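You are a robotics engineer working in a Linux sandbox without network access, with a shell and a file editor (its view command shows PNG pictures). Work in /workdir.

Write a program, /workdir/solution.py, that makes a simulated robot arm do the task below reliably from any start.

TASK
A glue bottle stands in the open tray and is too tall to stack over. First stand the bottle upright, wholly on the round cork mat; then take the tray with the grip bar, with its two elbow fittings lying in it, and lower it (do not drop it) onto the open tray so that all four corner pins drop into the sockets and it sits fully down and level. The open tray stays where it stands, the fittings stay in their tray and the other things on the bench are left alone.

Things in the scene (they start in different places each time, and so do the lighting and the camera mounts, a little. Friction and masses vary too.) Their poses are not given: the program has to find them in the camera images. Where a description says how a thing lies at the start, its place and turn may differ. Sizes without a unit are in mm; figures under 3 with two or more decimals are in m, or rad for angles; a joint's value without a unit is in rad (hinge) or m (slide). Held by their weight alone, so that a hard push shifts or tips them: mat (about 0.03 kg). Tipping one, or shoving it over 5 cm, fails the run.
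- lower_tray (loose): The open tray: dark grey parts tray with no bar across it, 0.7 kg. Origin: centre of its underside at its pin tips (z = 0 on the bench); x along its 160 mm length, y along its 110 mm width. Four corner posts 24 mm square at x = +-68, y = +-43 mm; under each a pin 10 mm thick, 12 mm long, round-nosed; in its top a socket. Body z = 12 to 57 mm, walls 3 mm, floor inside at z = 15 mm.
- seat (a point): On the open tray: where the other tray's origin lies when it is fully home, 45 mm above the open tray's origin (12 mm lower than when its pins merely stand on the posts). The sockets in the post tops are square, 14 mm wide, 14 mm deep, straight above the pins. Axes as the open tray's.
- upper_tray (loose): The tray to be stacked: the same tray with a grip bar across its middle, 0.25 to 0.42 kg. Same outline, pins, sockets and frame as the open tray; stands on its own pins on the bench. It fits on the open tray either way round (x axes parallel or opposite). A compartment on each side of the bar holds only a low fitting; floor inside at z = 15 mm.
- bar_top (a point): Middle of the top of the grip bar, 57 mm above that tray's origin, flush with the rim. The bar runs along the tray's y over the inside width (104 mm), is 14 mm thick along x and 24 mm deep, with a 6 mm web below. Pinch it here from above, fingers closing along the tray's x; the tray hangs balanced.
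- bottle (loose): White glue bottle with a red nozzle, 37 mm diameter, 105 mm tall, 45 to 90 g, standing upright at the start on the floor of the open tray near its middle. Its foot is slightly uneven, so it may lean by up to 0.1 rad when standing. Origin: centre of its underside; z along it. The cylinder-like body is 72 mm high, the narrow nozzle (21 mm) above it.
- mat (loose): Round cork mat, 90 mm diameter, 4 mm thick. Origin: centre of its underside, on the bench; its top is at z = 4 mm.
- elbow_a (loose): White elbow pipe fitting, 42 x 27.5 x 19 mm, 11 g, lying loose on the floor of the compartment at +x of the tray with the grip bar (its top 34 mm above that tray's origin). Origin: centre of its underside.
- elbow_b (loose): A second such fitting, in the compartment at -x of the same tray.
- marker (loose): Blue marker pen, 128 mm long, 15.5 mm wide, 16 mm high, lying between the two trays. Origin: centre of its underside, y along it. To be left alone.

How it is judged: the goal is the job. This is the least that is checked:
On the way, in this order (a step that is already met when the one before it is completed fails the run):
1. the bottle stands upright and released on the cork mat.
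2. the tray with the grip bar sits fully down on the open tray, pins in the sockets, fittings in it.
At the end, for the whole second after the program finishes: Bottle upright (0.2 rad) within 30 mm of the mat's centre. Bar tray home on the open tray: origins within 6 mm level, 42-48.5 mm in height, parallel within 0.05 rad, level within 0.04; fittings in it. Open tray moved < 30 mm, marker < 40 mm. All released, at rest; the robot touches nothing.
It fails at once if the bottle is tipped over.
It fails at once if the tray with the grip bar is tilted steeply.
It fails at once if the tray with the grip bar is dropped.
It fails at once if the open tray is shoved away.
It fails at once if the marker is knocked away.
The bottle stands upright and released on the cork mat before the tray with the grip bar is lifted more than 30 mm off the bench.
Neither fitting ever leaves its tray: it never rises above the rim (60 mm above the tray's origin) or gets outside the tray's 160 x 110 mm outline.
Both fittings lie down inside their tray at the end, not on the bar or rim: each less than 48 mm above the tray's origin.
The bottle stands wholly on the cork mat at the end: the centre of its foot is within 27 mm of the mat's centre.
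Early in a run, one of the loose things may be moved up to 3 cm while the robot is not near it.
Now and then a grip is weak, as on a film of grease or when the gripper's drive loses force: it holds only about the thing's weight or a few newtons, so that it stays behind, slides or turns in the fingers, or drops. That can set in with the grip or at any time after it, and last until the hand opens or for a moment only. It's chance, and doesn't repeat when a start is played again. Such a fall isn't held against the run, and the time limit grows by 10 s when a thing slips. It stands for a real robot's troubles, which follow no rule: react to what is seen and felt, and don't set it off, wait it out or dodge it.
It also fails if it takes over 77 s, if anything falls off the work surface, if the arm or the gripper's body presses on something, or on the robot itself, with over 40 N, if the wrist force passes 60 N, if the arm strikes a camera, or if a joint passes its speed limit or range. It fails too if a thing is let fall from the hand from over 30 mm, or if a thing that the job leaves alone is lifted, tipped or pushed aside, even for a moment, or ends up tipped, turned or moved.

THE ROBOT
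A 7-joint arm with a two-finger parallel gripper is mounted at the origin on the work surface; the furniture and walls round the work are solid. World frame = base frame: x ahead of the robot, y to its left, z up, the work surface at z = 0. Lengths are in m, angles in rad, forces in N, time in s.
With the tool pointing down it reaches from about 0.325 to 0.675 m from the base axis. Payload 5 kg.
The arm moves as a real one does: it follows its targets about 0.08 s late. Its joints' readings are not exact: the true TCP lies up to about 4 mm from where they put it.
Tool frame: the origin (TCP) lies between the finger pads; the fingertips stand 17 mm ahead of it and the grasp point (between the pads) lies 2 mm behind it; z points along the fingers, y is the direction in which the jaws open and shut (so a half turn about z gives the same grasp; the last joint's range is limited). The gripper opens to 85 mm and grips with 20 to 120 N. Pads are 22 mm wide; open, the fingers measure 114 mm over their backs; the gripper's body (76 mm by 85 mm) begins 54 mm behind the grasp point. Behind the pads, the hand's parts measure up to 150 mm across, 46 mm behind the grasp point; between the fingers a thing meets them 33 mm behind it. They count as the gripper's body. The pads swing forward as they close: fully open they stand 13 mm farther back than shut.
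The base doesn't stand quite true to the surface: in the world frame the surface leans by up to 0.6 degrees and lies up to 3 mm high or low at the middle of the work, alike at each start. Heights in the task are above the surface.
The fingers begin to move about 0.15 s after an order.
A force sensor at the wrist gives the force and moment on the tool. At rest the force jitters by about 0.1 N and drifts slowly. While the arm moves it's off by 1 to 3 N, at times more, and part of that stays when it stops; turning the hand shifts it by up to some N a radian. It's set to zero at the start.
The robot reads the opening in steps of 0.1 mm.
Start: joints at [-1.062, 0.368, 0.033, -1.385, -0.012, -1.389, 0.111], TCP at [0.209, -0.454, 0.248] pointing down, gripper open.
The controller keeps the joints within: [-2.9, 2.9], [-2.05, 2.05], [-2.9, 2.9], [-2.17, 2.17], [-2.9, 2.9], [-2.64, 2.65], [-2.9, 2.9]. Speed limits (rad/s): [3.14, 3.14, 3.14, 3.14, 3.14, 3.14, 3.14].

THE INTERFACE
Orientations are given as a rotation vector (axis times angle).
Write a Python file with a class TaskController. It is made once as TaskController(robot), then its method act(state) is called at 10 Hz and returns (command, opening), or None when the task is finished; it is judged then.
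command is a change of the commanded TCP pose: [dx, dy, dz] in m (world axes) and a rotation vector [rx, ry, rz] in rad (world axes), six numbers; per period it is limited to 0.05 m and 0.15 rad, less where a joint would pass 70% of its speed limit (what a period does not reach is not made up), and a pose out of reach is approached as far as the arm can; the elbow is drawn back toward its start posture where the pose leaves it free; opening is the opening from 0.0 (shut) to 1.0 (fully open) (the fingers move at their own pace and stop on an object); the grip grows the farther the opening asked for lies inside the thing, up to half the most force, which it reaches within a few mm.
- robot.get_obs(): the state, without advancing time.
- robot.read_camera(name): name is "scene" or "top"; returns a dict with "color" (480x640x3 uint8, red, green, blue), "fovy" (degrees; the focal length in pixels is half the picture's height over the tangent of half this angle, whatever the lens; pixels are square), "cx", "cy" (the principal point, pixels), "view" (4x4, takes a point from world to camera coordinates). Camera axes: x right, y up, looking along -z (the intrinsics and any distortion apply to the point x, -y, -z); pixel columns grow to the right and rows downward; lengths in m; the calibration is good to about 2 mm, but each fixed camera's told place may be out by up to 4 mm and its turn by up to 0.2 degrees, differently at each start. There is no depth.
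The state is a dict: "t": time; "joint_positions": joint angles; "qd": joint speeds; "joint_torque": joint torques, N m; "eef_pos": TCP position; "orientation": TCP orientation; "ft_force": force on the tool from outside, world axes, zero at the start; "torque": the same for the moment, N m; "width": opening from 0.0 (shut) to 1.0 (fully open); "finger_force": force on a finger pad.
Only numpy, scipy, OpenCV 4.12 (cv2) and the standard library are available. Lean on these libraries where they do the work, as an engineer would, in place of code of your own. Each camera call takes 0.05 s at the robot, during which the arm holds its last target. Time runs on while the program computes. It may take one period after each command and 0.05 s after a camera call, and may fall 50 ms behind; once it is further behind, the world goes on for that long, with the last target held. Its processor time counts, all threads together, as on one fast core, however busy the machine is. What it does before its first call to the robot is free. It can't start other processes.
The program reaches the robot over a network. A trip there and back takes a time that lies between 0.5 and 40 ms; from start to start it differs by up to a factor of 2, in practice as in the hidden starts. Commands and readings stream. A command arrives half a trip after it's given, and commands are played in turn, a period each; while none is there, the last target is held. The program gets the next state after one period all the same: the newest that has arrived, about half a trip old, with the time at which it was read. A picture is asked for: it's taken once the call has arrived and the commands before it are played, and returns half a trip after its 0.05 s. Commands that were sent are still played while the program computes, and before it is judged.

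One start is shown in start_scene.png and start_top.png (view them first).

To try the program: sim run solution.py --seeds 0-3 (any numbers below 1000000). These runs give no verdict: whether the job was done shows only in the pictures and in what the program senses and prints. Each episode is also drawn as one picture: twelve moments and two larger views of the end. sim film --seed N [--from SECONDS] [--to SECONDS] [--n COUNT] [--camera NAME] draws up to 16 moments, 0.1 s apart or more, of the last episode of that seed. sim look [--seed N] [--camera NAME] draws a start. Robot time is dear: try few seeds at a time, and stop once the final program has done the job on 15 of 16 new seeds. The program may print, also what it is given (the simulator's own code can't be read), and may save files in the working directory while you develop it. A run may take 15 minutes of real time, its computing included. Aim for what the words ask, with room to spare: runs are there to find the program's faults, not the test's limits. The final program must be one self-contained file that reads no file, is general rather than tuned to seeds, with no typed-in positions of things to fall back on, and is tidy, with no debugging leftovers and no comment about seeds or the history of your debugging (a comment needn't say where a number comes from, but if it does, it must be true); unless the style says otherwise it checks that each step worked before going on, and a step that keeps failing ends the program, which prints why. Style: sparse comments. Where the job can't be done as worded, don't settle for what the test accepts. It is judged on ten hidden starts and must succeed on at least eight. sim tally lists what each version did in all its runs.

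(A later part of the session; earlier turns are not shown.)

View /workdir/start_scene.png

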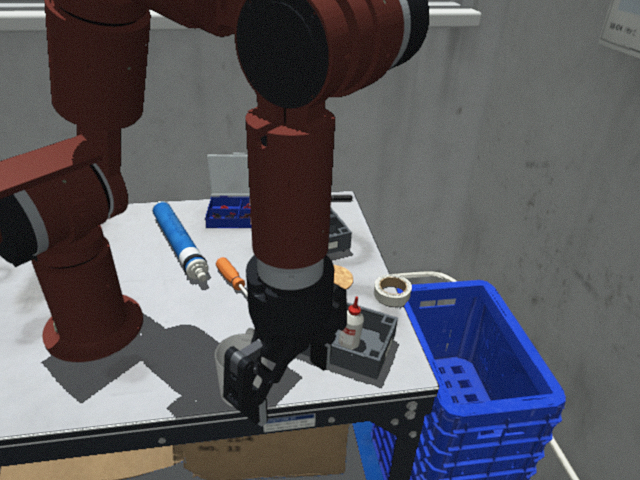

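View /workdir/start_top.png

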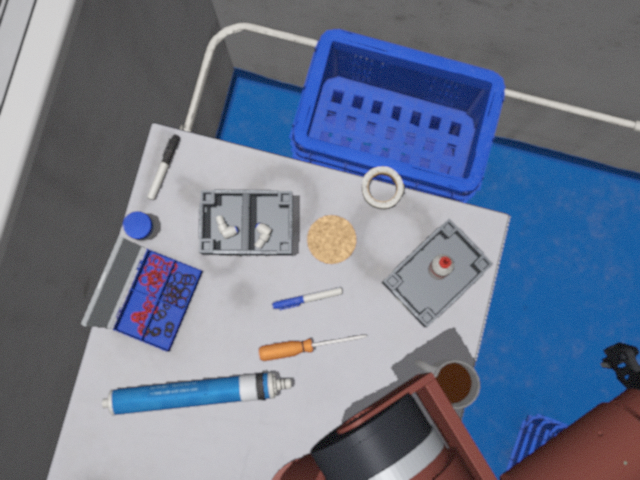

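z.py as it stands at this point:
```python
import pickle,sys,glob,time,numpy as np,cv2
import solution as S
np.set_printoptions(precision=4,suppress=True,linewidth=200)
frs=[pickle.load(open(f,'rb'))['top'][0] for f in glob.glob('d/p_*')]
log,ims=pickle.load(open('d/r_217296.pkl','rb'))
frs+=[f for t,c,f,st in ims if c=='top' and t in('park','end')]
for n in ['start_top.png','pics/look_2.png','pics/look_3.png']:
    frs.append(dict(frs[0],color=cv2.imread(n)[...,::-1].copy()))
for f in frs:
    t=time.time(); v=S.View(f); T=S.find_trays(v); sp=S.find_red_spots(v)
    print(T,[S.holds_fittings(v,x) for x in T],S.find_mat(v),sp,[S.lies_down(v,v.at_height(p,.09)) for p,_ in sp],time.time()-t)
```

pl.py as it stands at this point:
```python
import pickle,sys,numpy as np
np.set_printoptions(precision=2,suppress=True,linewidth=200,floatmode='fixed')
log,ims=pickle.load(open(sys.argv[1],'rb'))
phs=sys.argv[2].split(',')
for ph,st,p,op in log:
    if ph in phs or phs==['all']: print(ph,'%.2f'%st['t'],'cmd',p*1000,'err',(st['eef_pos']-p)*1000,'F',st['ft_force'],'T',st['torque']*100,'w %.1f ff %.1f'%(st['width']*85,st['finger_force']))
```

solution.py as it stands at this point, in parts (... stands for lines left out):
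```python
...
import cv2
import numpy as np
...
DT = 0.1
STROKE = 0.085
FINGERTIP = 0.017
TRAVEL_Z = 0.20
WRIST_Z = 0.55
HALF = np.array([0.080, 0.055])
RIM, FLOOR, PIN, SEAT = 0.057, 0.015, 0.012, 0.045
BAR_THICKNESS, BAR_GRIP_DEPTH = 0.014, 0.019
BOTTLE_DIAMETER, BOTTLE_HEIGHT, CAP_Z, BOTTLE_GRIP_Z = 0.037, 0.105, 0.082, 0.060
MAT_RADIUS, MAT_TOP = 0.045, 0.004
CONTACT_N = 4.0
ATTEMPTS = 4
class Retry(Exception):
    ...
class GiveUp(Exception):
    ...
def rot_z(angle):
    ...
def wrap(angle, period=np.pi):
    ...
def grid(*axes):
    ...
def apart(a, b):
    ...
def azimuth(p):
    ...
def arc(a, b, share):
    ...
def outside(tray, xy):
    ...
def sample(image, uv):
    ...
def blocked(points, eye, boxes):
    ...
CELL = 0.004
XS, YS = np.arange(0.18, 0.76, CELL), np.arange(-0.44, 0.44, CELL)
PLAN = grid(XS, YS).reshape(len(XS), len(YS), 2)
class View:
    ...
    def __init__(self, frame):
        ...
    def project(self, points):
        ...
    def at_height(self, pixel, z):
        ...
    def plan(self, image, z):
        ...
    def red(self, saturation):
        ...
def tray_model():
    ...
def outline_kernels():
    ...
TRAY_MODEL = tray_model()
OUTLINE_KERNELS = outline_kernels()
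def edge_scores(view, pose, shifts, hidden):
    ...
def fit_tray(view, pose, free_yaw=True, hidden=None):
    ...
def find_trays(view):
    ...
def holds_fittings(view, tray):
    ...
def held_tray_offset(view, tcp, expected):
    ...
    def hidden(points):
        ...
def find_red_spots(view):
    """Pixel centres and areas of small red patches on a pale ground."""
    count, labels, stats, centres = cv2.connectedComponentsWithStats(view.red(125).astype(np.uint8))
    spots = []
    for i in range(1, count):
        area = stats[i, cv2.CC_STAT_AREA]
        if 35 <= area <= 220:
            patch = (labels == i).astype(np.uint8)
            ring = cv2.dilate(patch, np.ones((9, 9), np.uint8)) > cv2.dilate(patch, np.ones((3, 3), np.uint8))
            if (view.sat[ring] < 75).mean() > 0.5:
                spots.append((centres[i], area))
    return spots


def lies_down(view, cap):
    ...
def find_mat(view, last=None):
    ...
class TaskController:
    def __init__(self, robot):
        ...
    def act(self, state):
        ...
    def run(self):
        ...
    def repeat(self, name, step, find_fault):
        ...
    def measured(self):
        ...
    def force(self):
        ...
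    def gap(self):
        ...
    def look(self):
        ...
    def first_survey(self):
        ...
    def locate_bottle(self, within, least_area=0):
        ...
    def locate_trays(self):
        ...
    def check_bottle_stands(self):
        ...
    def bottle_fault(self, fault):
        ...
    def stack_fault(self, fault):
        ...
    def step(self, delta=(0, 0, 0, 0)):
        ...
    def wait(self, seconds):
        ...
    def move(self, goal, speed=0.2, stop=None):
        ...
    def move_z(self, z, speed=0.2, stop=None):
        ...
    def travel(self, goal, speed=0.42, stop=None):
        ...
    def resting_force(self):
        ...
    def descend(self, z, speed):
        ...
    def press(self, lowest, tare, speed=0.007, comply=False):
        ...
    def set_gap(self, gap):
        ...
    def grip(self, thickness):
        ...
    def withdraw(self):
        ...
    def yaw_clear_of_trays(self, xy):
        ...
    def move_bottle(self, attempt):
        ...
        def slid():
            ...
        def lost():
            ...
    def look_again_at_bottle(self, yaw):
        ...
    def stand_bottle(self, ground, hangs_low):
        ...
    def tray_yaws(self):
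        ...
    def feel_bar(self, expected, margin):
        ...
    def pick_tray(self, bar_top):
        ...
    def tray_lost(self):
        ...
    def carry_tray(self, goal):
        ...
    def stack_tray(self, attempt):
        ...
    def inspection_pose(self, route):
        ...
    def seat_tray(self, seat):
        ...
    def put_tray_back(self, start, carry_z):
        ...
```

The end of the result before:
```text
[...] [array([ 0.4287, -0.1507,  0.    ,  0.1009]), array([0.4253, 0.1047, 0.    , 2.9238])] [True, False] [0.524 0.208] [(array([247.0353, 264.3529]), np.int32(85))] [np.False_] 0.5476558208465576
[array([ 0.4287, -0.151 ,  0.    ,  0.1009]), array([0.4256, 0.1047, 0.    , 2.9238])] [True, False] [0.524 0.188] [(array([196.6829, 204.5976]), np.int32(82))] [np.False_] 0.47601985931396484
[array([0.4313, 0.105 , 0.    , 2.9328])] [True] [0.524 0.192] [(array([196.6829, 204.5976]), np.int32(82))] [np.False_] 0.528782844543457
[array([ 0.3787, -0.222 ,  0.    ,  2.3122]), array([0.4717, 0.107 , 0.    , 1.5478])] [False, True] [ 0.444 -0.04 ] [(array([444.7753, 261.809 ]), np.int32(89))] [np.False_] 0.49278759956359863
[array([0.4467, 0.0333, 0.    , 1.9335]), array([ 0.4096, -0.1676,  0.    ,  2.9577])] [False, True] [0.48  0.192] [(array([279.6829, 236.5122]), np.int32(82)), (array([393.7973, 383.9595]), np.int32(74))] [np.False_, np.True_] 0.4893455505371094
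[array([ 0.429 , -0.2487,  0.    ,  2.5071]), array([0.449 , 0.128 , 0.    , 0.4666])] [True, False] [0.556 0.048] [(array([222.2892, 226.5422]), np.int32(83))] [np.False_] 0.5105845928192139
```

```bash
cd /workdir; python3 - <<'E'
s=open('solution.py').read()
s=s.replace('''        area = stats[i, cv2.CC_STAT_AREA]
        if 35 <= area <= 220:''','''        width, height, area = stats[i, 2:]
        if 35 <= area <= 220 and area > 0.45 * max(width, height) ** 2:''')
s=s.replace("small red patches on a pale","small round red patches on a pale")
open('solution.py','w').write(s)
E
python3 z.py | cut -c 120-; cat solution.py wrap.txt > dev.py; sim run dev.py --seeds 1-3
```

```text
ray([427.6044, 264.1319]), np.int32(91))] [np.False_] 0.9165327548980713
ray([247.0353, 264.3529]), np.int32(85))] [np.False_] 0.5273332595825195
ray([196.6829, 204.5976]), np.int32(82))] [np.False_] 0.518669843673706
] 0.6180975437164307
array([444.7753, 261.809 ]), np.int32(89))] [np.False_] 0.5296285152435303
ray([279.6829, 236.5122]), np.int32(82))] [np.False_] 0.550626277923584
ray([222.2892, 226.5422]), np.int32(83))] [np.False_] 0.5394556522369385
seed 1: ran (47.78 s, 1.64 s of it while the program computed)
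  peaks (forces smoothed over 0.04 s; joint_speed as a share of its limit): {'wrist_N': 14.42, 'joint_speed': 0.31}
  printed:
    0.0 look mat [0.572 0.08 ] bottle None
    first [ 0.3827 -0.195   0.      1.1251] [0.4767 0.0807 0.     1.5538] [ 0.3894 -0.1984  0.015 ] 91
    2.6 look mat [0.572 0.08 ] bottle [ 0.3894 -0.1984  0.015 ]
    grip True 33.8 59.48271970002679
    7.0 look mat [0.592 0.072] bottle [ 0.3894 -0.1983  0.015 ]
    9.4 look mat [0.588 0.072] bottle [0.592 0.072 0.004]
    17.0 look mat [0.592 0.072] bottle [0.588 0.072 0.004]
    trays [ 0.3827 -0.195   0.      1.1251] [0.4767 0.0807 0.     1.5538]
    bar top 0.0546
    grip True 13.5 18.13892662525177
    The grip on the bar does not hold; gripping again.
    grip True 12.3 58.461511731147766
    32.3 look mat [0.592 0.068] bottle [0.5885 0.0687 0.004 ]
    held [ 0.4759  0.0484  0.1876 -0.446 ] [ 0.4759  0.0484  0.135  -2.0168] [0.3 3. ]
    seat True [ 0.3824 -0.198   0.0976 -0.4457] [-0.028   0.401   9.8878  0.6699]
    bar top 0.1016
    45.8 look mat [0.592 0.072] bottle [0.5885 0.0687 0.004 ]
    trays [ 0.3827 -0.195   0.      1.1251] [ 0.3819 -0.1922  0.045   1.1311]
    Done: the bottle stands on the mat and the tray is home.
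    d/r_2180785.pkl
seed 2: ran (71.48 s, 1.82 s of it while the program computed)
  peaks (forces smoothed over 0.04 s; joint_speed as a share of its limit): {'wrist_N': 30.08, 'joint_speed': 0.39}
  printed:
    0.0 look mat [0.5   0.208] bottle None
    first [0.461  0.045  0.     1.9235] [ 0.4217 -0.1867  0.      2.9538] [0.4548 0.0549 0.015 ] 83
    3.1 look mat [0.5   0.208] bottle [0.4548 0.0549 0.015 ]
    grip True 34.0 58.9167044532951
    7.1 look mat [0.5   0.208] bottle [0.4546 0.0553 0.015 ]
    8.5 look mat [0.512 0.216] bottle [0.5   0.208 0.004]
    16.2 look mat [0.516 0.216] bottle [0.512 0.216 0.004]
    trays [0.461  0.045  0.     1.9235] [ 0.4216 -0.1867  0.      2.9358]
    bar top 0.0566
    grip True 12.3 58.64992439746857
    28.8 look mat [0.516 0.216] bottle [0.5123 0.214  0.004 ]
    held [ 0.4323 -0.1641  0.1374  0.3524] [ 0.4323 -0.1641  0.0828 -1.2184] None
    seat True [0.461  0.045  0.0996 0.3527] [-0.5021 -0.0605 -1.8983 -1.5252]
    bar top 0.0998
    43.3 look mat [0.516 0.216] bottle [0.5123 0.214  0.004 ]
    trays [0.461  0.045  0.     1.9235] [0.4798 0.0534 0.045  1.9305]
    Trying to stack the trays: the trays do not line up.
    bar top 0.0996
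    grip True 12.3 58.56112897396088
    56.3 look mat [0.516 0.216] bottle [0.5123 0.214  0.004 ]
    held [0.4802 0.0537 0.1366 0.3526] [ 0.4802  0.0537  0.0816 -1.2182] [1.3 0. ]
    seat True [0.4597 0.045  0.1    0.3527] [-0.1927 -0.001  -2.6498  0.8954]
    bar top 0.0998
    69.8 look mat [0.516 0.216] bottle [0.5123 0.214  0.004 ]
    trays [0.461  0.045  0.     1.9235] [0.4596 0.0457 0.045  1.9265]
    Done: the bottle stands on the mat and the tray is home.
    d/r_2180787.pkl
seed 3: ran (54.28 s, 1.55 s of it while the program computed)
  peaks (forces smoothed over 0.04 s; joint_speed as a share of its limit): {'wrist_N': 19.15, 'joint_speed': 0.61}
  printed:
    0.0 look mat [0.568 0.056] bottle None
    first [0.4587 0.142  0.     0.4666] [ 0.4423 -0.243   0.      2.5141] [0.47   0.1532 0.015 ] 83
    3.4 look mat [0.588 0.048] bottle [0.47   0.1532 0.015 ]
    grip False 35.4 5.248001026411657
    10.3 look mat [0.588 0.048] bottle [0.4698 0.1534 0.015 ]
    trays [0.4587 0.142  0.     0.4666] [ 0.4423 -0.243   0.      2.5141]
    Trying to stand the bottle on the mat: the grip on the bottle is not sound.
    grip True 33.4 59.12847297770867
    16.6 look mat [0.588 0.048] bottle [0.4637 0.1517 0.015 ]
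    18.0 look mat [0.588 0.048] bottle [0.588 0.048 0.004]
    25.6 look mat [0.588 0.048] bottle [0.588 0.048 0.004]
    trays [0.4587 0.1423 0.     0.4696] [ 0.4423 -0.243   0.      2.5141]
    bar top 0.0568
    grip True 12.3 58.54668080806732
    37.3 look mat [0.588 0.048] bottle [0.5822 0.0477 0.004 ]
    held [ 0.4891 -0.0106  0.1888 -1.0986] [ 0.4891 -0.0106  0.134  -2.6694] [-2.7 -1. ]
    seat True [ 0.4614  0.1433  0.0998 -1.1012] [ 0.068   1.1641 -3.1955  0.295 ]
    bar top 0.0991
    52.6 look mat [0.588 0.048] bottle [0.5822 0.0477 0.004 ]
    trays [0.4587 0.1423 0.     0.4696] [0.4581 0.1402 0.045  0.4706]
    Done: the bottle stands on the mat and the tray is home.
    d/r_2180783.pkl
seed 1 drawn, picture: /workdir/pics/film_6_1.png
seed 2 drawn, picture: /workdir/pics/film_6_2.png
seed 3 drawn, picture: /workdir/pics/film_6_3.png
3 run
```

View /workdir/pics/film_6_2.png

```bash
cd /workdir; cat > pl.py <<'E'
import pickle,sys,numpy as np
np.set_printoptions(precision=1,suppress=True,linewidth=200,floatmode='fixed')
log,ims=pickle.load(open(sys.argv[1],'rb'))
a,b=float(sys.argv[2]),float(sys.argv[3]); k=int(sys.argv[4]) if len(sys.argv)>4 else 1
for ph,st,p,op in log[::k]:
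    if a<=st['t']<=b: print('%.1f'%st['t'],'/'.join(ph.split('/')[1:3]),st['eef_pos']*1000,'F',st['ft_force'],'T',st['torque']*100,'w %.1f ff %.0f'%(st['width']*85,st['finger_force']))
E
python3 pl.py d/r_2180787.pkl 22 38 2; echo; python3 pl.py d/r_2180785.pkl 24 41 2
cat > held.py <<'E'
import pickle,sys,numpy as np,cv2
import solution as S
out=[]
for fn in sys.argv[1:]:
    log,ims=pickle.load(open(fn,'rb'))
    for tag,c,f,st in ims:
        if c=='top' and abs(st['width']*85-12.5)<2:
            v=S.View(f); p=st['eef_pos']; R=cv2.Rodrigues(st['orientation'])[0]; tcp=np.r_[p,S.azimuth(R[:,0])]; e=tcp-[0,0,.055,np.pi/2]
            o=S.held_tray_offset(v,tcp,e); print(o)
            u=np.round(v.project(p)).astype(int)-70
            im=cv2.resize(f['color'][u[1]:u[1]+140,u[0]:u[0]+140,::-1],None,fx=4,fy=4,interpolation=cv2.INTER_CUBIC); im=(255*(im/255)**0.7).astype(np.uint8)
            if o is not None: e[:2]+=o
            for q in v.project(S.TRAY_MODEL[0][S.TRAY_MODEL[3]]@S.rot_z(e[3]).T+e[:3]): cv2.circle(im,tuple(int(x) for x in np.round((q-u+.5)*4-.5)),1,(0,255,0) if o is not None else (0,0,255),-1)
            out.append(im)
while len(out)%3: out.append(out[0]*0)
cv2.imwrite('z.png',np.vstack([np.hstack(out[i:i+3]) for i in range(0,len(out),3)]))
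E
python3 held.py d/r_218078*.pkl
```

View /workdir/z.png

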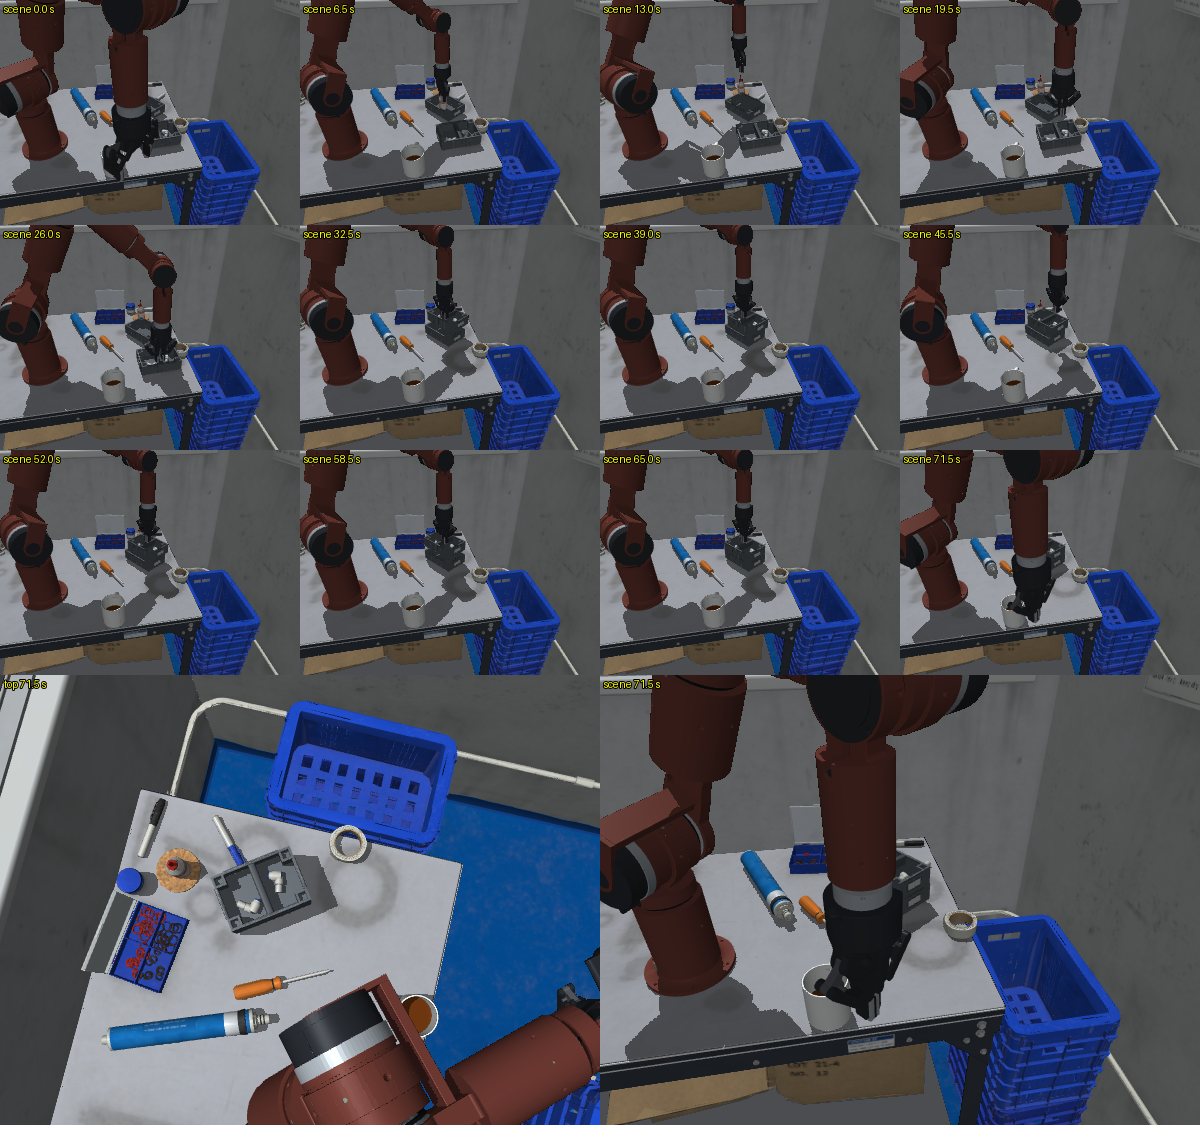

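```text
22.1 feel_bar/feel_bar [ 421.6 -186.8   77.9] F [-0.2 -0.0  0.4] T [0.8 0.6 0.0] w 0.0 ff 0
22.3 feel_bar/feel_bar [ 421.6 -186.8   76.5] F [-0.1  0.1  0.3] T [-0.3 -0.8  0.3] w 0.0 ff 0
22.5 feel_bar/feel_bar [ 421.6 -186.8   75.1] F [-0.2 -0.1  0.1] T [-1.1 -0.8 -1.5] w 0.0 ff 0
22.7 feel_bar/feel_bar [ 421.7 -186.9   73.8] F [-0.8  0.2  4.8] T [ 0.0 10.8 -0.8] w 0.0 ff 2
22.9 feel_bar/feel_bar [ 421.7 -187.0   73.6] F [-2.1  0.9  8.9] T [15.8 37.9  0.1] w 0.0 ff 4
23.1 pick_tray/set_gap [ 422.1 -186.9   74.6] F [-0.3 -0.0  0.4] T [-0.8 -1.6 -0.5] w 0.0 ff 0
23.3 pick_tray/set_gap [ 421.6 -186.8   76.7] F [-0.1  0.2  0.2] T [ 0.1 -0.3 -0.3] w 4.8 ff 0
23.5 pick_tray/set_gap [ 421.6 -186.8   77.6] F [-0.2  0.1  0.2] T [-0.3 -0.3  0.2] w 34.4 ff 0
23.7 pick_tray/descend [ 421.7 -186.8   78.1] F [-0.1  0.2  0.2] T [-0.6 -1.2 -0.3] w 42.0 ff 0
23.9 pick_tray/descend [ 422.9 -187.2   77.1] F [-0.5 -0.1  0.1] T [-0.7 -0.5 -0.3] w 42.0 ff 0
24.1 pick_tray/descend [ 422.7 -187.2   69.1] F [0.1 0.1 0.5] T [ 0.1 -1.0 -0.1] w 42.0 ff 0
24.3 pick_tray/descend [ 421.9 -186.9   60.7] F [-0.4 -0.0  0.4] T [ 1.0 -1.0 -0.4] w 42.0 ff 0
24.5 pick_tray/resting_force [ 421.7 -186.8   55.6] F [-0.3 -0.0  0.3] T [-0.8 -0.6 -0.8] w 42.0 ff 0
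24.7 pick_tray/resting_force [ 421.4 -186.7   54.7] F [-0.2 -0.1  0.1] T [-0.4 -1.5 -0.0] w 42.0 ff 0
24.9 pick_tray/grip [ 420.9 -186.6   54.4] F [-0.2  0.1  0.3] T [-0.0 -1.3  0.6] w 42.0 ff 0
25.1 pick_tray/grip [ 420.6 -186.5   54.2] F [-0.1  0.0  0.1] T [ 0.5 -0.4 -0.9] w 37.3 ff 0
25.3 pick_tray/grip [ 421.4 -186.7   54.6] F [-0.2 -0.0 -0.0] T [-0.7 -0.7 -0.0] w 22.5 ff 0
25.5 pick_tray/grip [ 421.6 -186.9   54.7] F [ 0.2 -0.2  1.1] T [3.0 4.6 0.5] w 14.5 ff 0
25.7 pick_tray/grip [ 421.8 -186.9   54.8] F [-1.3  0.5  2.4] T [ 9.3 15.2  9.9] w 12.3 ff 59
25.9 pick_tray/move_z [ 421.8 -186.9   54.8] F [-1.8  0.7  3.3] T [14.8 29.4 12.9] w 12.3 ff 59
26.1 pick_tray/resting_force [ 420.6 -186.4   57.0] F [-0.6  0.3 -3.9] T [-6.0  4.1 -0.2] w 12.3 ff 58
26.3 pick_tray/resting_force [ 421.6 -186.8   61.8] F [-0.4  0.2 -3.5] T [-7.2  0.9  0.5] w 12.3 ff 58
26.5 move_z/move [ 421.5 -186.8   62.4] F [-0.3  0.0 -3.6] T [-5.9  0.6  0.1] w 12.3 ff 58
26.7 move_z/move [ 421.1 -186.6   67.2] F [-0.3  0.2 -4.4] T [-8.2  1.2  0.1] w 12.3 ff 58
26.9 move_z/move [ 421.6 -186.7   88.2] F [-0.8  0.1 -4.3] T [-7.0  0.7 -0.3] w 12.3 ff 58
27.1 move_z/move [ 422.0 -186.4  114.7] F [-0.1  0.3 -3.8] T [-8.5  1.8  0.1] w 12.3 ff 58
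27.3 carry_tray/travel [ 422.3 -186.2  133.2] F [-0.5  0.1 -2.9] T [-7.1  0.2  0.8] w 12.3 ff 59
27.5 carry_tray/travel [ 421.8 -186.1  136.2] F [-0.5 -0.0 -3.8] T [-7.3  2.3 -0.1] w 12.3 ff 58
27.7 carry_tray/travel [ 423.4 -184.2  138.2] F [-0.2  0.8 -3.4] T [-5.4  2.1  1.4] w 12.3 ff 58
27.9 carry_tray/travel [ 425.6 -179.3  138.3] F [-0.7  0.1 -3.7] T [-6.5  3.8 -1.2] w 12.3 ff 58
28.1 carry_tray/travel [ 427.9 -173.8  138.3] F [-0.4 -0.6 -3.4] T [-4.5  4.7 -1.0] w 12.3 ff 58
28.3 carry_tray/travel [ 429.9 -169.0  138.3] F [-0.1 -0.3 -3.1] T [-3.3  4.8 -1.4] w 12.3 ff 58
28.5 carry_tray/travel [ 431.1 -166.2  138.4] F [ 0.1  0.2 -3.4] T [-1.3  5.5 -0.7] w 12.3 ff 58
28.7 carry_tray/travel [ 431.5 -165.3  137.9] F [ 0.2 -0.1 -3.3] T [-2.5  8.1 -1.5] w 12.3 ff 58
29.0 carry_tray/travel [ 431.6 -163.9  136.4] F [-0.2 -0.4 -3.2] T [-7.5  7.3 -0.7] w 12.3 ff 58
29.2 carry_tray/travel [ 434.0 -154.6  134.6] F [-0.6 -1.1 -3.0] T [-10.3   8.1  -0.9] w 12.3 ff 58
29.4 carry_tray/travel [ 442.8 -127.5  134.2] F [ 0.1 -0.6 -3.2] T [-7.1  5.1 -0.6] w 12.3 ff 58
29.6 carry_tray/travel [452.2 -90.6 134.2] F [ 0.2 -0.8 -3.5] T [-4.7  4.8 -0.3] w 12.3 ff 58
29.8 carry_tray/travel [458.9 -49.0 134.2] F [-0.3 -0.4 -3.5] T [-2.7  3.8 -0.3] w 12.3 ff 58
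30.0 carry_tray/travel [461.8  -8.9 134.2] F [-0.1 -0.5 -3.5] T [-0.1  2.9  0.2] w 12.3 ff 58
30.2 carry_tray/travel [461.5  23.4 134.2] F [-0.3  0.5 -3.5] T [2.1 4.6 0.1] w 12.3 ff 58
30.4 carry_tray/travel [460.8  41.7 134.9] F [-0.1  0.5 -3.6] T [3.5 5.4 1.0] w 12.3 ff 58
30.6 carry_tray/travel [460.9  44.6 135.5] F [-0.1 -0.0 -3.6] T [-3.1  5.9  0.4] w 12.3 ff 58
30.8 seat_tray/seat_tray [461.1  45.2 135.5] F [-0.2 -0.1 -3.4] T [-2.2  5.9  0.5] w 12.3 ff 58
31.0 seat_tray/seat_tray [461.3  45.7 133.7] F [-0.1 -0.0 -3.2] T [-2.3  5.7 -0.7] w 12.3 ff 58
31.2 seat_tray/seat_tray [461.1  46.0 132.7] F [-0.1  0.1 -3.5] T [-2.2  6.0  0.2] w 12.3 ff 58
31.4 seat_tray/seat_tray [461.3  45.4 131.9] F [-0.0  0.2 -3.3] T [-2.4  6.5  0.9] w 12.3 ff 58
31.6 seat_tray/seat_tray [461.0  45.0 129.2] F [-0.1 -0.0 -3.5] T [-3.0  6.5 -0.2] w 12.3 ff 58
31.8 seat_tray/seat_tray [461.1  44.9 126.8] F [-0.0 -0.0 -3.3] T [-2.8  5.8  0.4] w 12.3 ff 58
32.0 seat_tray/seat_tray [461.0  44.9 124.4] F [-0.3  0.1 -3.4] T [-2.7  5.0 -0.6] w 12.3 ff 58
32.2 seat_tray/seat_tray [461.0  44.9 122.0] F [-0.2  0.3 -3.4] T [-3.0  5.3  0.5] w 12.3 ff 58
32.4 seat_tray/seat_tray [461.0  44.9 119.6] F [-0.2  0.1 -3.4] T [-2.3  5.4 -0.1] w 12.3 ff 58
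32.6 seat_tray/seat_tray [461.0  44.9 117.2] F [-0.2 -0.0 -3.3] T [-2.3  6.3 -0.5] w 12.3 ff 58
32.8 seat_tray/seat_tray [461.0  44.9 114.8] F [-0.2  0.1 -3.2] T [-2.6  6.0 -0.3] w 12.3 ff 58
33.0 seat_tray/seat_tray [461.0  44.9 112.9] F [-0.1  0.1 -3.2] T [-2.3  5.4  0.3] w 12.3 ff 58
33.2 seat_tray/seat_tray [461.0  44.9 111.6] F [-0.1  0.1 -3.4] T [-3.2  5.8 -0.6] w 12.3 ff 58
33.4 seat_tray/seat_tray [461.0  44.9 110.2] F [-0.2  0.1 -3.3] T [-2.2  6.4 -0.4] w 12.3 ff 58
33.6 seat_tray/seat_tray [461.0  44.9 108.8] F [-0.2  0.3 -3.2] T [-3.4  6.6 -1.0] w 12.3 ff 58
33.8 seat_tray/seat_tray [461.0  44.9 107.4] F [-0.1  0.1 -3.1] T [-3.0  5.3  0.1] w 12.3 ff 58
34.0 seat_tray/seat_tray [461.0  44.9 106.0] F [-0.2 -0.0 -3.3] T [-2.4  5.5  0.3] w 12.3 ff 58
34.2 seat_tray/seat_tray [461.0  44.9 104.6] F [-0.0  0.1 -3.3] T [-2.8  6.3  0.5] w 12.3 ff 58
34.4 seat_tray/seat_tray [461.0  44.9 103.2] F [-0.1  0.2 -3.3] T [-2.9  6.8  1.0] w 12.3 ff 58
34.6 seat_tray/seat_tray [461.0  44.9 101.8] F [-0.2  0.2 -3.3] T [-3.0  6.8  1.1] w 12.3 ff 58
34.8 seat_tray/seat_tray [461.1  44.8 100.4] F [-0.0  0.0 -3.3] T [-3.0  5.8 -0.6] w 12.3 ff 58
35.0 seat_tray/seat_tray [461.1  44.8  99.0] F [-0.8  0.4 -2.3] T [-2.8  7.4 -0.2] w 12.3 ff 59
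35.2 seat_tray/seat_tray [461.0  44.8  98.0] F [-3.3  1.6  8.9] T [18.6 41.3  0.0] w 12.3 ff 60
35.4 seat_tray/seat_tray [460.9  44.8  97.5] F [-3.2  3.3 30.4] T [51.7 41.0  1.6] w 12.3 ff 63
35.6 set_gap [460.5  44.9  97.7] F [ 3.9 -1.6 17.6] T [-36.9 -98.0   3.6] w 12.3 ff 61
35.8 set_gap [460.1  44.9  97.5] F [1.0 0.2 0.7] T [ 0.6 -6.1 -0.9] w 17.1 ff 0
36.0 move_z/move [458.5  45.7  96.9] F [0.1 0.2 0.1] T [ 0.1 -0.5  0.9] w 35.9 ff 0
36.2 move_z/move [455.8  46.3 103.5] F [-0.1  0.2 -0.9] T [-0.5  0.7  0.2] w 36.1 ff 0
36.4 feel_bar/feel_bar [458.3  47.7 125.2] F [0.0 0.0 0.1] T [ 1.8 -1.6  0.9] w 36.1 ff 0
36.6 feel_bar/feel_bar [458.4  47.9 129.8] F [ 0.0  0.0 -0.3] T [ 0.9 -0.2 -0.4] w 31.3 ff 0
36.8 feel_bar/feel_bar [458.3  47.8 129.8] F [-0.0  0.1 -0.2] T [ 0.8 -0.6 -0.2] w 1.7 ff 0
37.0 feel_bar/feel_bar [457.2  47.2 131.4] F [-0.1  0.4 -0.2] T [ 0.5  0.8 -0.2] w 0.0 ff 0
37.2 feel_bar/feel_bar [458.1  47.3 133.8] F [-0.1  0.2 -0.2] T [ 0.5 -0.7  0.2] w 0.0 ff 0
37.4 feel_bar/feel_bar [458.1  47.2 133.8] F [-0.1  0.4 -0.1] T [0.7 0.3 0.4] w 0.0 ff 0
37.6 feel_bar/feel_bar [458.1  47.2 133.8] F [ 0.0  0.3 -0.2] T [ 0.3 -0.4  1.3] w 0.0 ff 0
37.8 feel_bar/feel_bar [459.2  47.4 133.6] F [0.1 0.2 0.1] T [-0.1  0.3  0.2] w 0.0 ff 0
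38.0 feel_bar/feel_bar [458.6  47.3 131.6] F [-0.1  0.1  0.4] T [ 1.2 -0.4  1.5] w 0.0 ff 0

24.1 pick_tray/descend [478.0  80.9  75.3] F [0.2 0.5 0.3] T [ 0.3 -0.7  1.5] w 42.0 ff 0
24.3 pick_tray/descend [477.8  80.9  67.2] F [0.5 0.2 0.3] T [0.3 0.8 1.1] w 42.0 ff 0
24.5 pick_tray/descend [477.0  80.7  58.8] F [0.6 0.4 0.0] T [ 0.7 -0.9  1.3] w 42.0 ff 0
24.7 pick_tray/resting_force [476.8  80.6  53.6] F [0.2 0.7 0.0] T [ 0.9 -0.1  0.8] w 42.0 ff 0
24.9 pick_tray/resting_force [476.5  80.5  52.8] F [0.3 0.4 0.2] T [ 1.5 -1.4  0.5] w 42.0 ff 0
25.1 pick_tray/grip [476.1  80.4  52.5] F [0.4 0.4 0.2] T [-0.3 -1.1  1.1] w 42.0 ff 0
25.3 pick_tray/grip [475.7  80.3  52.3] F [0.5 0.4 0.1] T [ 0.3 -1.7  0.7] w 37.3 ff 0
25.5 pick_tray/grip [476.4  80.5  52.6] F [ 0.5  0.6 -0.0] T [-2.1 -0.5  0.5] w 22.5 ff 0
25.7 pick_tray/grip [476.8  80.3  52.8] F [ 0.5 -0.2  0.6] T [-10.6  -0.7  -0.1] w 14.5 ff 0
25.9 pick_tray/grip [476.9  80.5  52.9] F [-0.8 -0.7  3.5] T [-33.6  23.7  -3.4] w 12.3 ff 58
26.1 pick_tray/move_z [476.9  80.6  52.8] F [-0.1 -0.8  1.7] T [-32.3   6.4  -3.9] w 13.5 ff 18
26.3 pick_tray/resting_force [475.9  80.6  55.0] F [ 0.6  0.4 -1.7] T [-3.2 -1.1  0.1] w 13.5 ff 16
26.5 pick_tray/resting_force [476.7  80.7  59.8] F [ 0.1  0.4 -1.2] T [-2.7  0.5  0.2] w 13.5 ff 13
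26.7 pick_tray/move_z [476.7  80.7  60.4] F [ 0.2  0.5 -1.2] T [ 1.1 -2.0  0.4] w 13.3 ff 17
26.9 pick_tray/press [476.9  80.7  60.5] F [-1.1  0.1 -0.1] T [-7.3 22.2 -0.1] w 13.3 ff 17
27.1 pick_tray/press [478.4  80.7  59.6] F [ 0.0 -1.1  1.9] T [-28.7   2.3  -0.1] w 13.3 ff 18
27.3 pick_tray/press [477.5  80.7  56.8] F [ 0.5 -0.5  2.0] T [-20.1  -5.7  -0.3] w 13.3 ff 20
27.5 pick_tray/press [477.0  80.7  54.8] F [ 0.5 -0.2  2.3] T [-14.7  -3.2  -1.1] w 13.3 ff 21
27.7 pick_tray/set_gap [476.8  80.7  53.2] F [0.4 0.2 1.9] T [-12.3  -2.4  -0.1] w 13.5 ff 17
27.9 pick_tray/set_gap [476.6  80.7  52.5] F [0.2 0.5 0.3] T [ 0.6 -1.1  0.8] w 18.2 ff 0
28.1 pick_tray/descend [476.5  80.6  52.4] F [0.3 0.5 0.3] T [ 1.1 -0.7  0.2] w 42.0 ff 0
28.3 pick_tray/resting_force [476.4  80.5  52.4] F [0.3 0.5 0.2] T [ 0.6 -0.8  1.3] w 42.0 ff 0
28.5 pick_tray/resting_force [476.4  80.5  52.4] F [0.4 0.4 0.3] T [-0.3 -0.7  0.6] w 42.0 ff 0
28.7 pick_tray/grip [476.3  80.5  52.5] F [0.3 0.4 0.2] T [ 1.8 -1.4  2.4] w 42.0 ff 0
28.9 pick_tray/grip [476.6  80.6  52.7] F [0.3 0.4 0.1] T [ 0.3 -0.5  1.2] w 26.5 ff 0
29.1 pick_tray/grip [476.8  80.6  52.9] F [0.3 0.5 0.1] T [ 0.6 -0.8  0.8] w 18.5 ff 0
29.3 pick_tray/grip [476.8  80.6  52.8] F [-0.4  1.2  4.1] T [ 5.4 11.6  0.5] w 12.3 ff 58
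29.5 pick_tray/grip [476.8  80.6  52.9] F [0.2 1.1 2.3] T [1.0 0.9 0.5] w 12.3 ff 58
29.7 pick_tray/move_z [476.6  80.6  53.1] F [ 1.4  0.7 -2.2] T [ -1.9 -16.9   3.4] w 12.3 ff 58
29.9 pick_tray/resting_force [475.8  80.3  58.5] F [ 0.4  0.2 -3.1] T [0.7 0.9 0.9] w 12.3 ff 59
30.1 pick_tray/resting_force [476.6  80.5  60.2] F [ 0.0  0.3 -3.4] T [-0.2  0.9  0.8] w 12.3 ff 59
30.3 move_z/move [476.6  80.5  61.0] F [ 0.2  0.4 -3.8] T [-0.6  1.9  0.8] w 12.3 ff 58
30.5 move_z/move [476.2  80.6  70.2] F [ 0.3  0.2 -4.1] T [-0.8  2.0  2.0] w 12.3 ff 58
30.7 move_z/move [476.5  81.0  91.3] F [-0.3  0.3 -3.6] T [-0.3  1.8  0.1] w 12.3 ff 58
30.9 move_z/move [476.4  81.4 118.6] F [ 0.5  0.3 -3.6] T [-0.6  1.6 -0.1] w 12.3 ff 59
31.1 move_z/move [476.2  81.7 146.8] F [ 0.5  0.4 -3.9] T [0.1 1.3 0.6] w 12.3 ff 59
31.3 move_z/move [476.2  81.8 170.7] F [ 0.2  0.7 -3.4] T [1.5 2.7 0.6] w 11.9 ff 59
31.5 carry_tray/travel [476.7  81.4 184.2] F [ 0.1  0.5 -3.0] T [0.1 0.5 1.7] w 11.9 ff 59
31.7 carry_tray/travel [476.8  76.9 186.2] F [-0.2  0.9 -3.7] T [ 6.6 -0.2  1.0] w 11.9 ff 59
31.9 carry_tray/travel [476.1  59.7 188.2] F [ 0.5  0.2 -3.3] T [-0.3  0.7  0.8] w 11.9 ff 59
32.1 carry_tray/travel [475.4  50.2 188.4] F [ 0.2 -0.0 -3.5] T [-4.1  1.2 -0.3] w 11.9 ff 59
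32.3 carry_tray/travel [475.9  48.4 187.6] F [ 0.1  0.4 -3.4] T [ 0.6  1.4 -0.4] w 11.9 ff 59
32.6 carry_tray/travel [476.0  45.6 186.3] F [ 0.4  0.8 -3.4] T [ 6.9 -0.7  0.6] w 11.9 ff 59
32.8 carry_tray/travel [473.6  29.2 184.0] F [-0.1  1.0 -3.5] T [ 3.1  0.3 -0.0] w 11.9 ff 59
33.0 carry_tray/travel [469.6  -0.1 184.7] F [-0.2  0.9 -3.0] T [ 2.8 -0.9  1.2] w 11.9 ff 59
33.2 carry_tray/travel [461.6 -37.0 184.7] F [ 0.1  0.6 -3.5] T [ 2.0 -1.1 -0.0] w 11.9 ff 59
33.4 carry_tray/travel [449.3 -76.8 184.8] F [-0.0  0.1 -4.2] T [-0.2 -0.7  0.4] w 11.9 ff 59
33.6 carry_tray/travel [ 433.3 -115.4  184.8] F [-0.1  0.6 -3.5] T [-1.3 -0.2  0.9] w 11.9 ff 59
33.8 carry_tray/travel [ 415.6 -149.0  184.8] F [ 0.6  0.3 -3.9] T [-2.2  1.4  0.9] w 11.9 ff 59
34.0 carry_tray/travel [ 399.0 -175.2  184.8] F [ 0.4 -0.4 -4.0] T [-3.0  1.0  1.2] w 11.9 ff 59
34.2 carry_tray/travel [ 386.9 -192.1  185.3] F [-0.1 -0.2 -3.7] T [-3.0  4.5  0.0] w 11.9 ff 59
34.4 carry_tray/travel [ 381.9 -198.6  185.8] F [-0.1 -0.3 -3.5] T [-2.7  2.5 -0.4] w 11.9 ff 59
34.6 seat_tray/seat_tray [ 382.4 -197.7  185.7] F [ 0.2  0.4 -3.3] T [1.7 0.5 1.6] w 11.9 ff 59
34.8 seat_tray/seat_tray [ 383.1 -198.2  182.7] F [ 0.2 -0.2 -2.4] T [-1.1 -0.3  0.5] w 11.9 ff 59
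35.0 seat_tray/seat_tray [ 382.5 -198.6  162.9] F [ 0.1 -0.1 -3.0] T [0.9 1.4 0.3] w 11.9 ff 59
35.2 seat_tray/seat_tray [ 381.7 -199.3  140.6] F [ 0.1 -0.5 -3.8] T [-2.0  1.0  1.1] w 11.9 ff 59
35.4 seat_tray/seat_tray [ 382.0 -198.5  130.2] F [ 0.2  0.3 -3.8] T [-0.7  0.8 -0.3] w 11.9 ff 59
35.6 seat_tray/seat_tray [ 382.7 -198.1  129.8] F [ 0.1  0.1 -3.3] T [0.1 0.2 0.1] w 11.9 ff 59
35.8 seat_tray/seat_tray [ 382.6 -197.4  129.0] F [ 0.1  0.2 -3.2] T [ 0.1  0.9 -0.1] w 11.9 ff 59
36.0 seat_tray/seat_tray [ 382.7 -197.6  127.5] F [ 0.1  0.2 -3.2] T [-0.6  2.2  0.7] w 11.9 ff 59
36.2 seat_tray/seat_tray [ 382.6 -198.0  125.2] F [ 0.0  0.1 -3.3] T [-0.3  0.3  1.1] w 11.9 ff 59
36.4 seat_tray/seat_tray [ 382.5 -198.1  122.5] F [ 0.2 -0.0 -3.1] T [-0.3  1.0  0.7] w 11.9 ff 59
36.6 seat_tray/seat_tray [ 382.5 -198.1  120.1] F [ 0.1  0.1 -3.3] T [-1.4  1.5 -0.1] w 11.9 ff 59
36.8 seat_tray/seat_tray [ 382.6 -198.2  117.7] F [ 0.7  0.0 -2.7] T [ -2.7 -10.9  -0.4] w 11.9 ff 59
37.0 seat_tray/seat_tray [ 382.7 -198.2  115.3] F [ 1.1 -0.4 -2.2] T [-10.3 -27.9  -8.0] w 11.9 ff 59
37.2 seat_tray/seat_tray [ 382.6 -198.2  112.9] F [ 1.6 -0.4 -2.3] T [-13.7 -36.8  -9.3] w 11.9 ff 59
37.4 seat_tray/seat_tray [ 382.8 -198.2  111.0] F [ 1.1 -0.4 -2.4] T [-16.8 -24.3  -8.7] w 11.9 ff 59
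37.6 seat_tray/seat_tray [ 383.1 -198.1  109.6] F [-0.4  1.1  0.1] T [ 1.8  6.4 -8.8] w 11.9 ff 59
37.8 seat_tray/seat_tray [ 382.9 -198.0  108.4] F [-2.3  1.5  4.6] T [ 0.5 25.2 -7.6] w 11.9 ff 59
38.0 seat_tray/seat_tray [ 382.1 -197.5  107.3] F [0.1 0.7 7.0] T [-28.1 -45.5  -8.5] w 11.9 ff 60
38.2 seat_tray/seat_tray [ 382.0 -197.5  107.1] F [0.1 0.8 7.3] T [-24.7 -49.9  -8.0] w 11.9 ff 60
38.4 seat_tray/seat_tray [ 381.4 -197.2  108.9] F [ 3.5 -1.4 -1.0] T [-50.7 -85.4   2.1] w 11.9 ff 59
38.6 seat_tray/seat_tray [ 380.9 -196.9  109.9] F [ 2.0 -0.7 -3.3] T [-31.9 -41.2   2.2] w 11.9 ff 59
38.8 seat_tray/seat_tray [ 382.0 -197.4  110.4] F [-0.7  0.0 -2.6] T [-14.5  21.7  -0.1] w 11.9 ff 59
39.0 seat_tray/seat_tray [ 383.1 -197.8  110.0] F [-1.5  0.1 -1.3] T [-14.3  31.9  -0.6] w 11.9 ff 59
39.2 seat_tray/seat_tray [ 383.1 -198.0  108.5] F [-0.6  1.5  3.7] T [ 0.0 -6.5  1.5] w 11.9 ff 59
39.4 seat_tray/seat_tray [ 382.4 -197.7  107.6] F [1.9 0.1 5.1] T [-32.8 -70.8  -0.7] w 11.9 ff 60
39.6 set_gap [ 382.4 -197.6  107.5] F [ 0.9 -0.1  6.1] T [-39.4 -54.7  -0.7] w 11.9 ff 60
39.8 set_gap [ 382.2 -197.4  107.3] F [0.1 0.3 0.4] T [-0.6 -0.4  0.1] w 31.3 ff 0
40.0 move_z/move [ 381.5 -197.0  107.2] F [ 0.6 -0.3  0.3] T [-1.2 -3.6  0.4] w 36.1 ff 0
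40.2 move_z/move [ 380.2 -196.8  122.3] F [-0.0  0.7 -0.1] T [ 0.4 -1.2  0.3] w 36.1 ff 0
40.4 feel_bar/feel_bar [ 382.3 -197.4  137.9] F [0.3 0.2 0.8] T [-0.2 -0.5  1.0] w 36.1 ff 0
40.6 feel_bar/feel_bar [ 382.3 -197.3  138.3] F [0.1 0.2 0.0] T [-0.3 -0.0  1.4] w 16.6 ff 0
40.8 feel_bar/feel_bar [ 382.3 -197.3  138.3] F [0.3 0.3 0.5] T [ 0.6 -0.5  0.3] w 0.0 ff 0
41.0 feel_bar/feel_bar [ 382.2 -197.4  133.8] F [0.4 0.3 0.4] T [ 0.8 -0.7  1.1] w 0.0 ff 0
[-0.0027 -0.001 ]
[0.0006 0.003 ]
None
[0.0013 0.    ]
```

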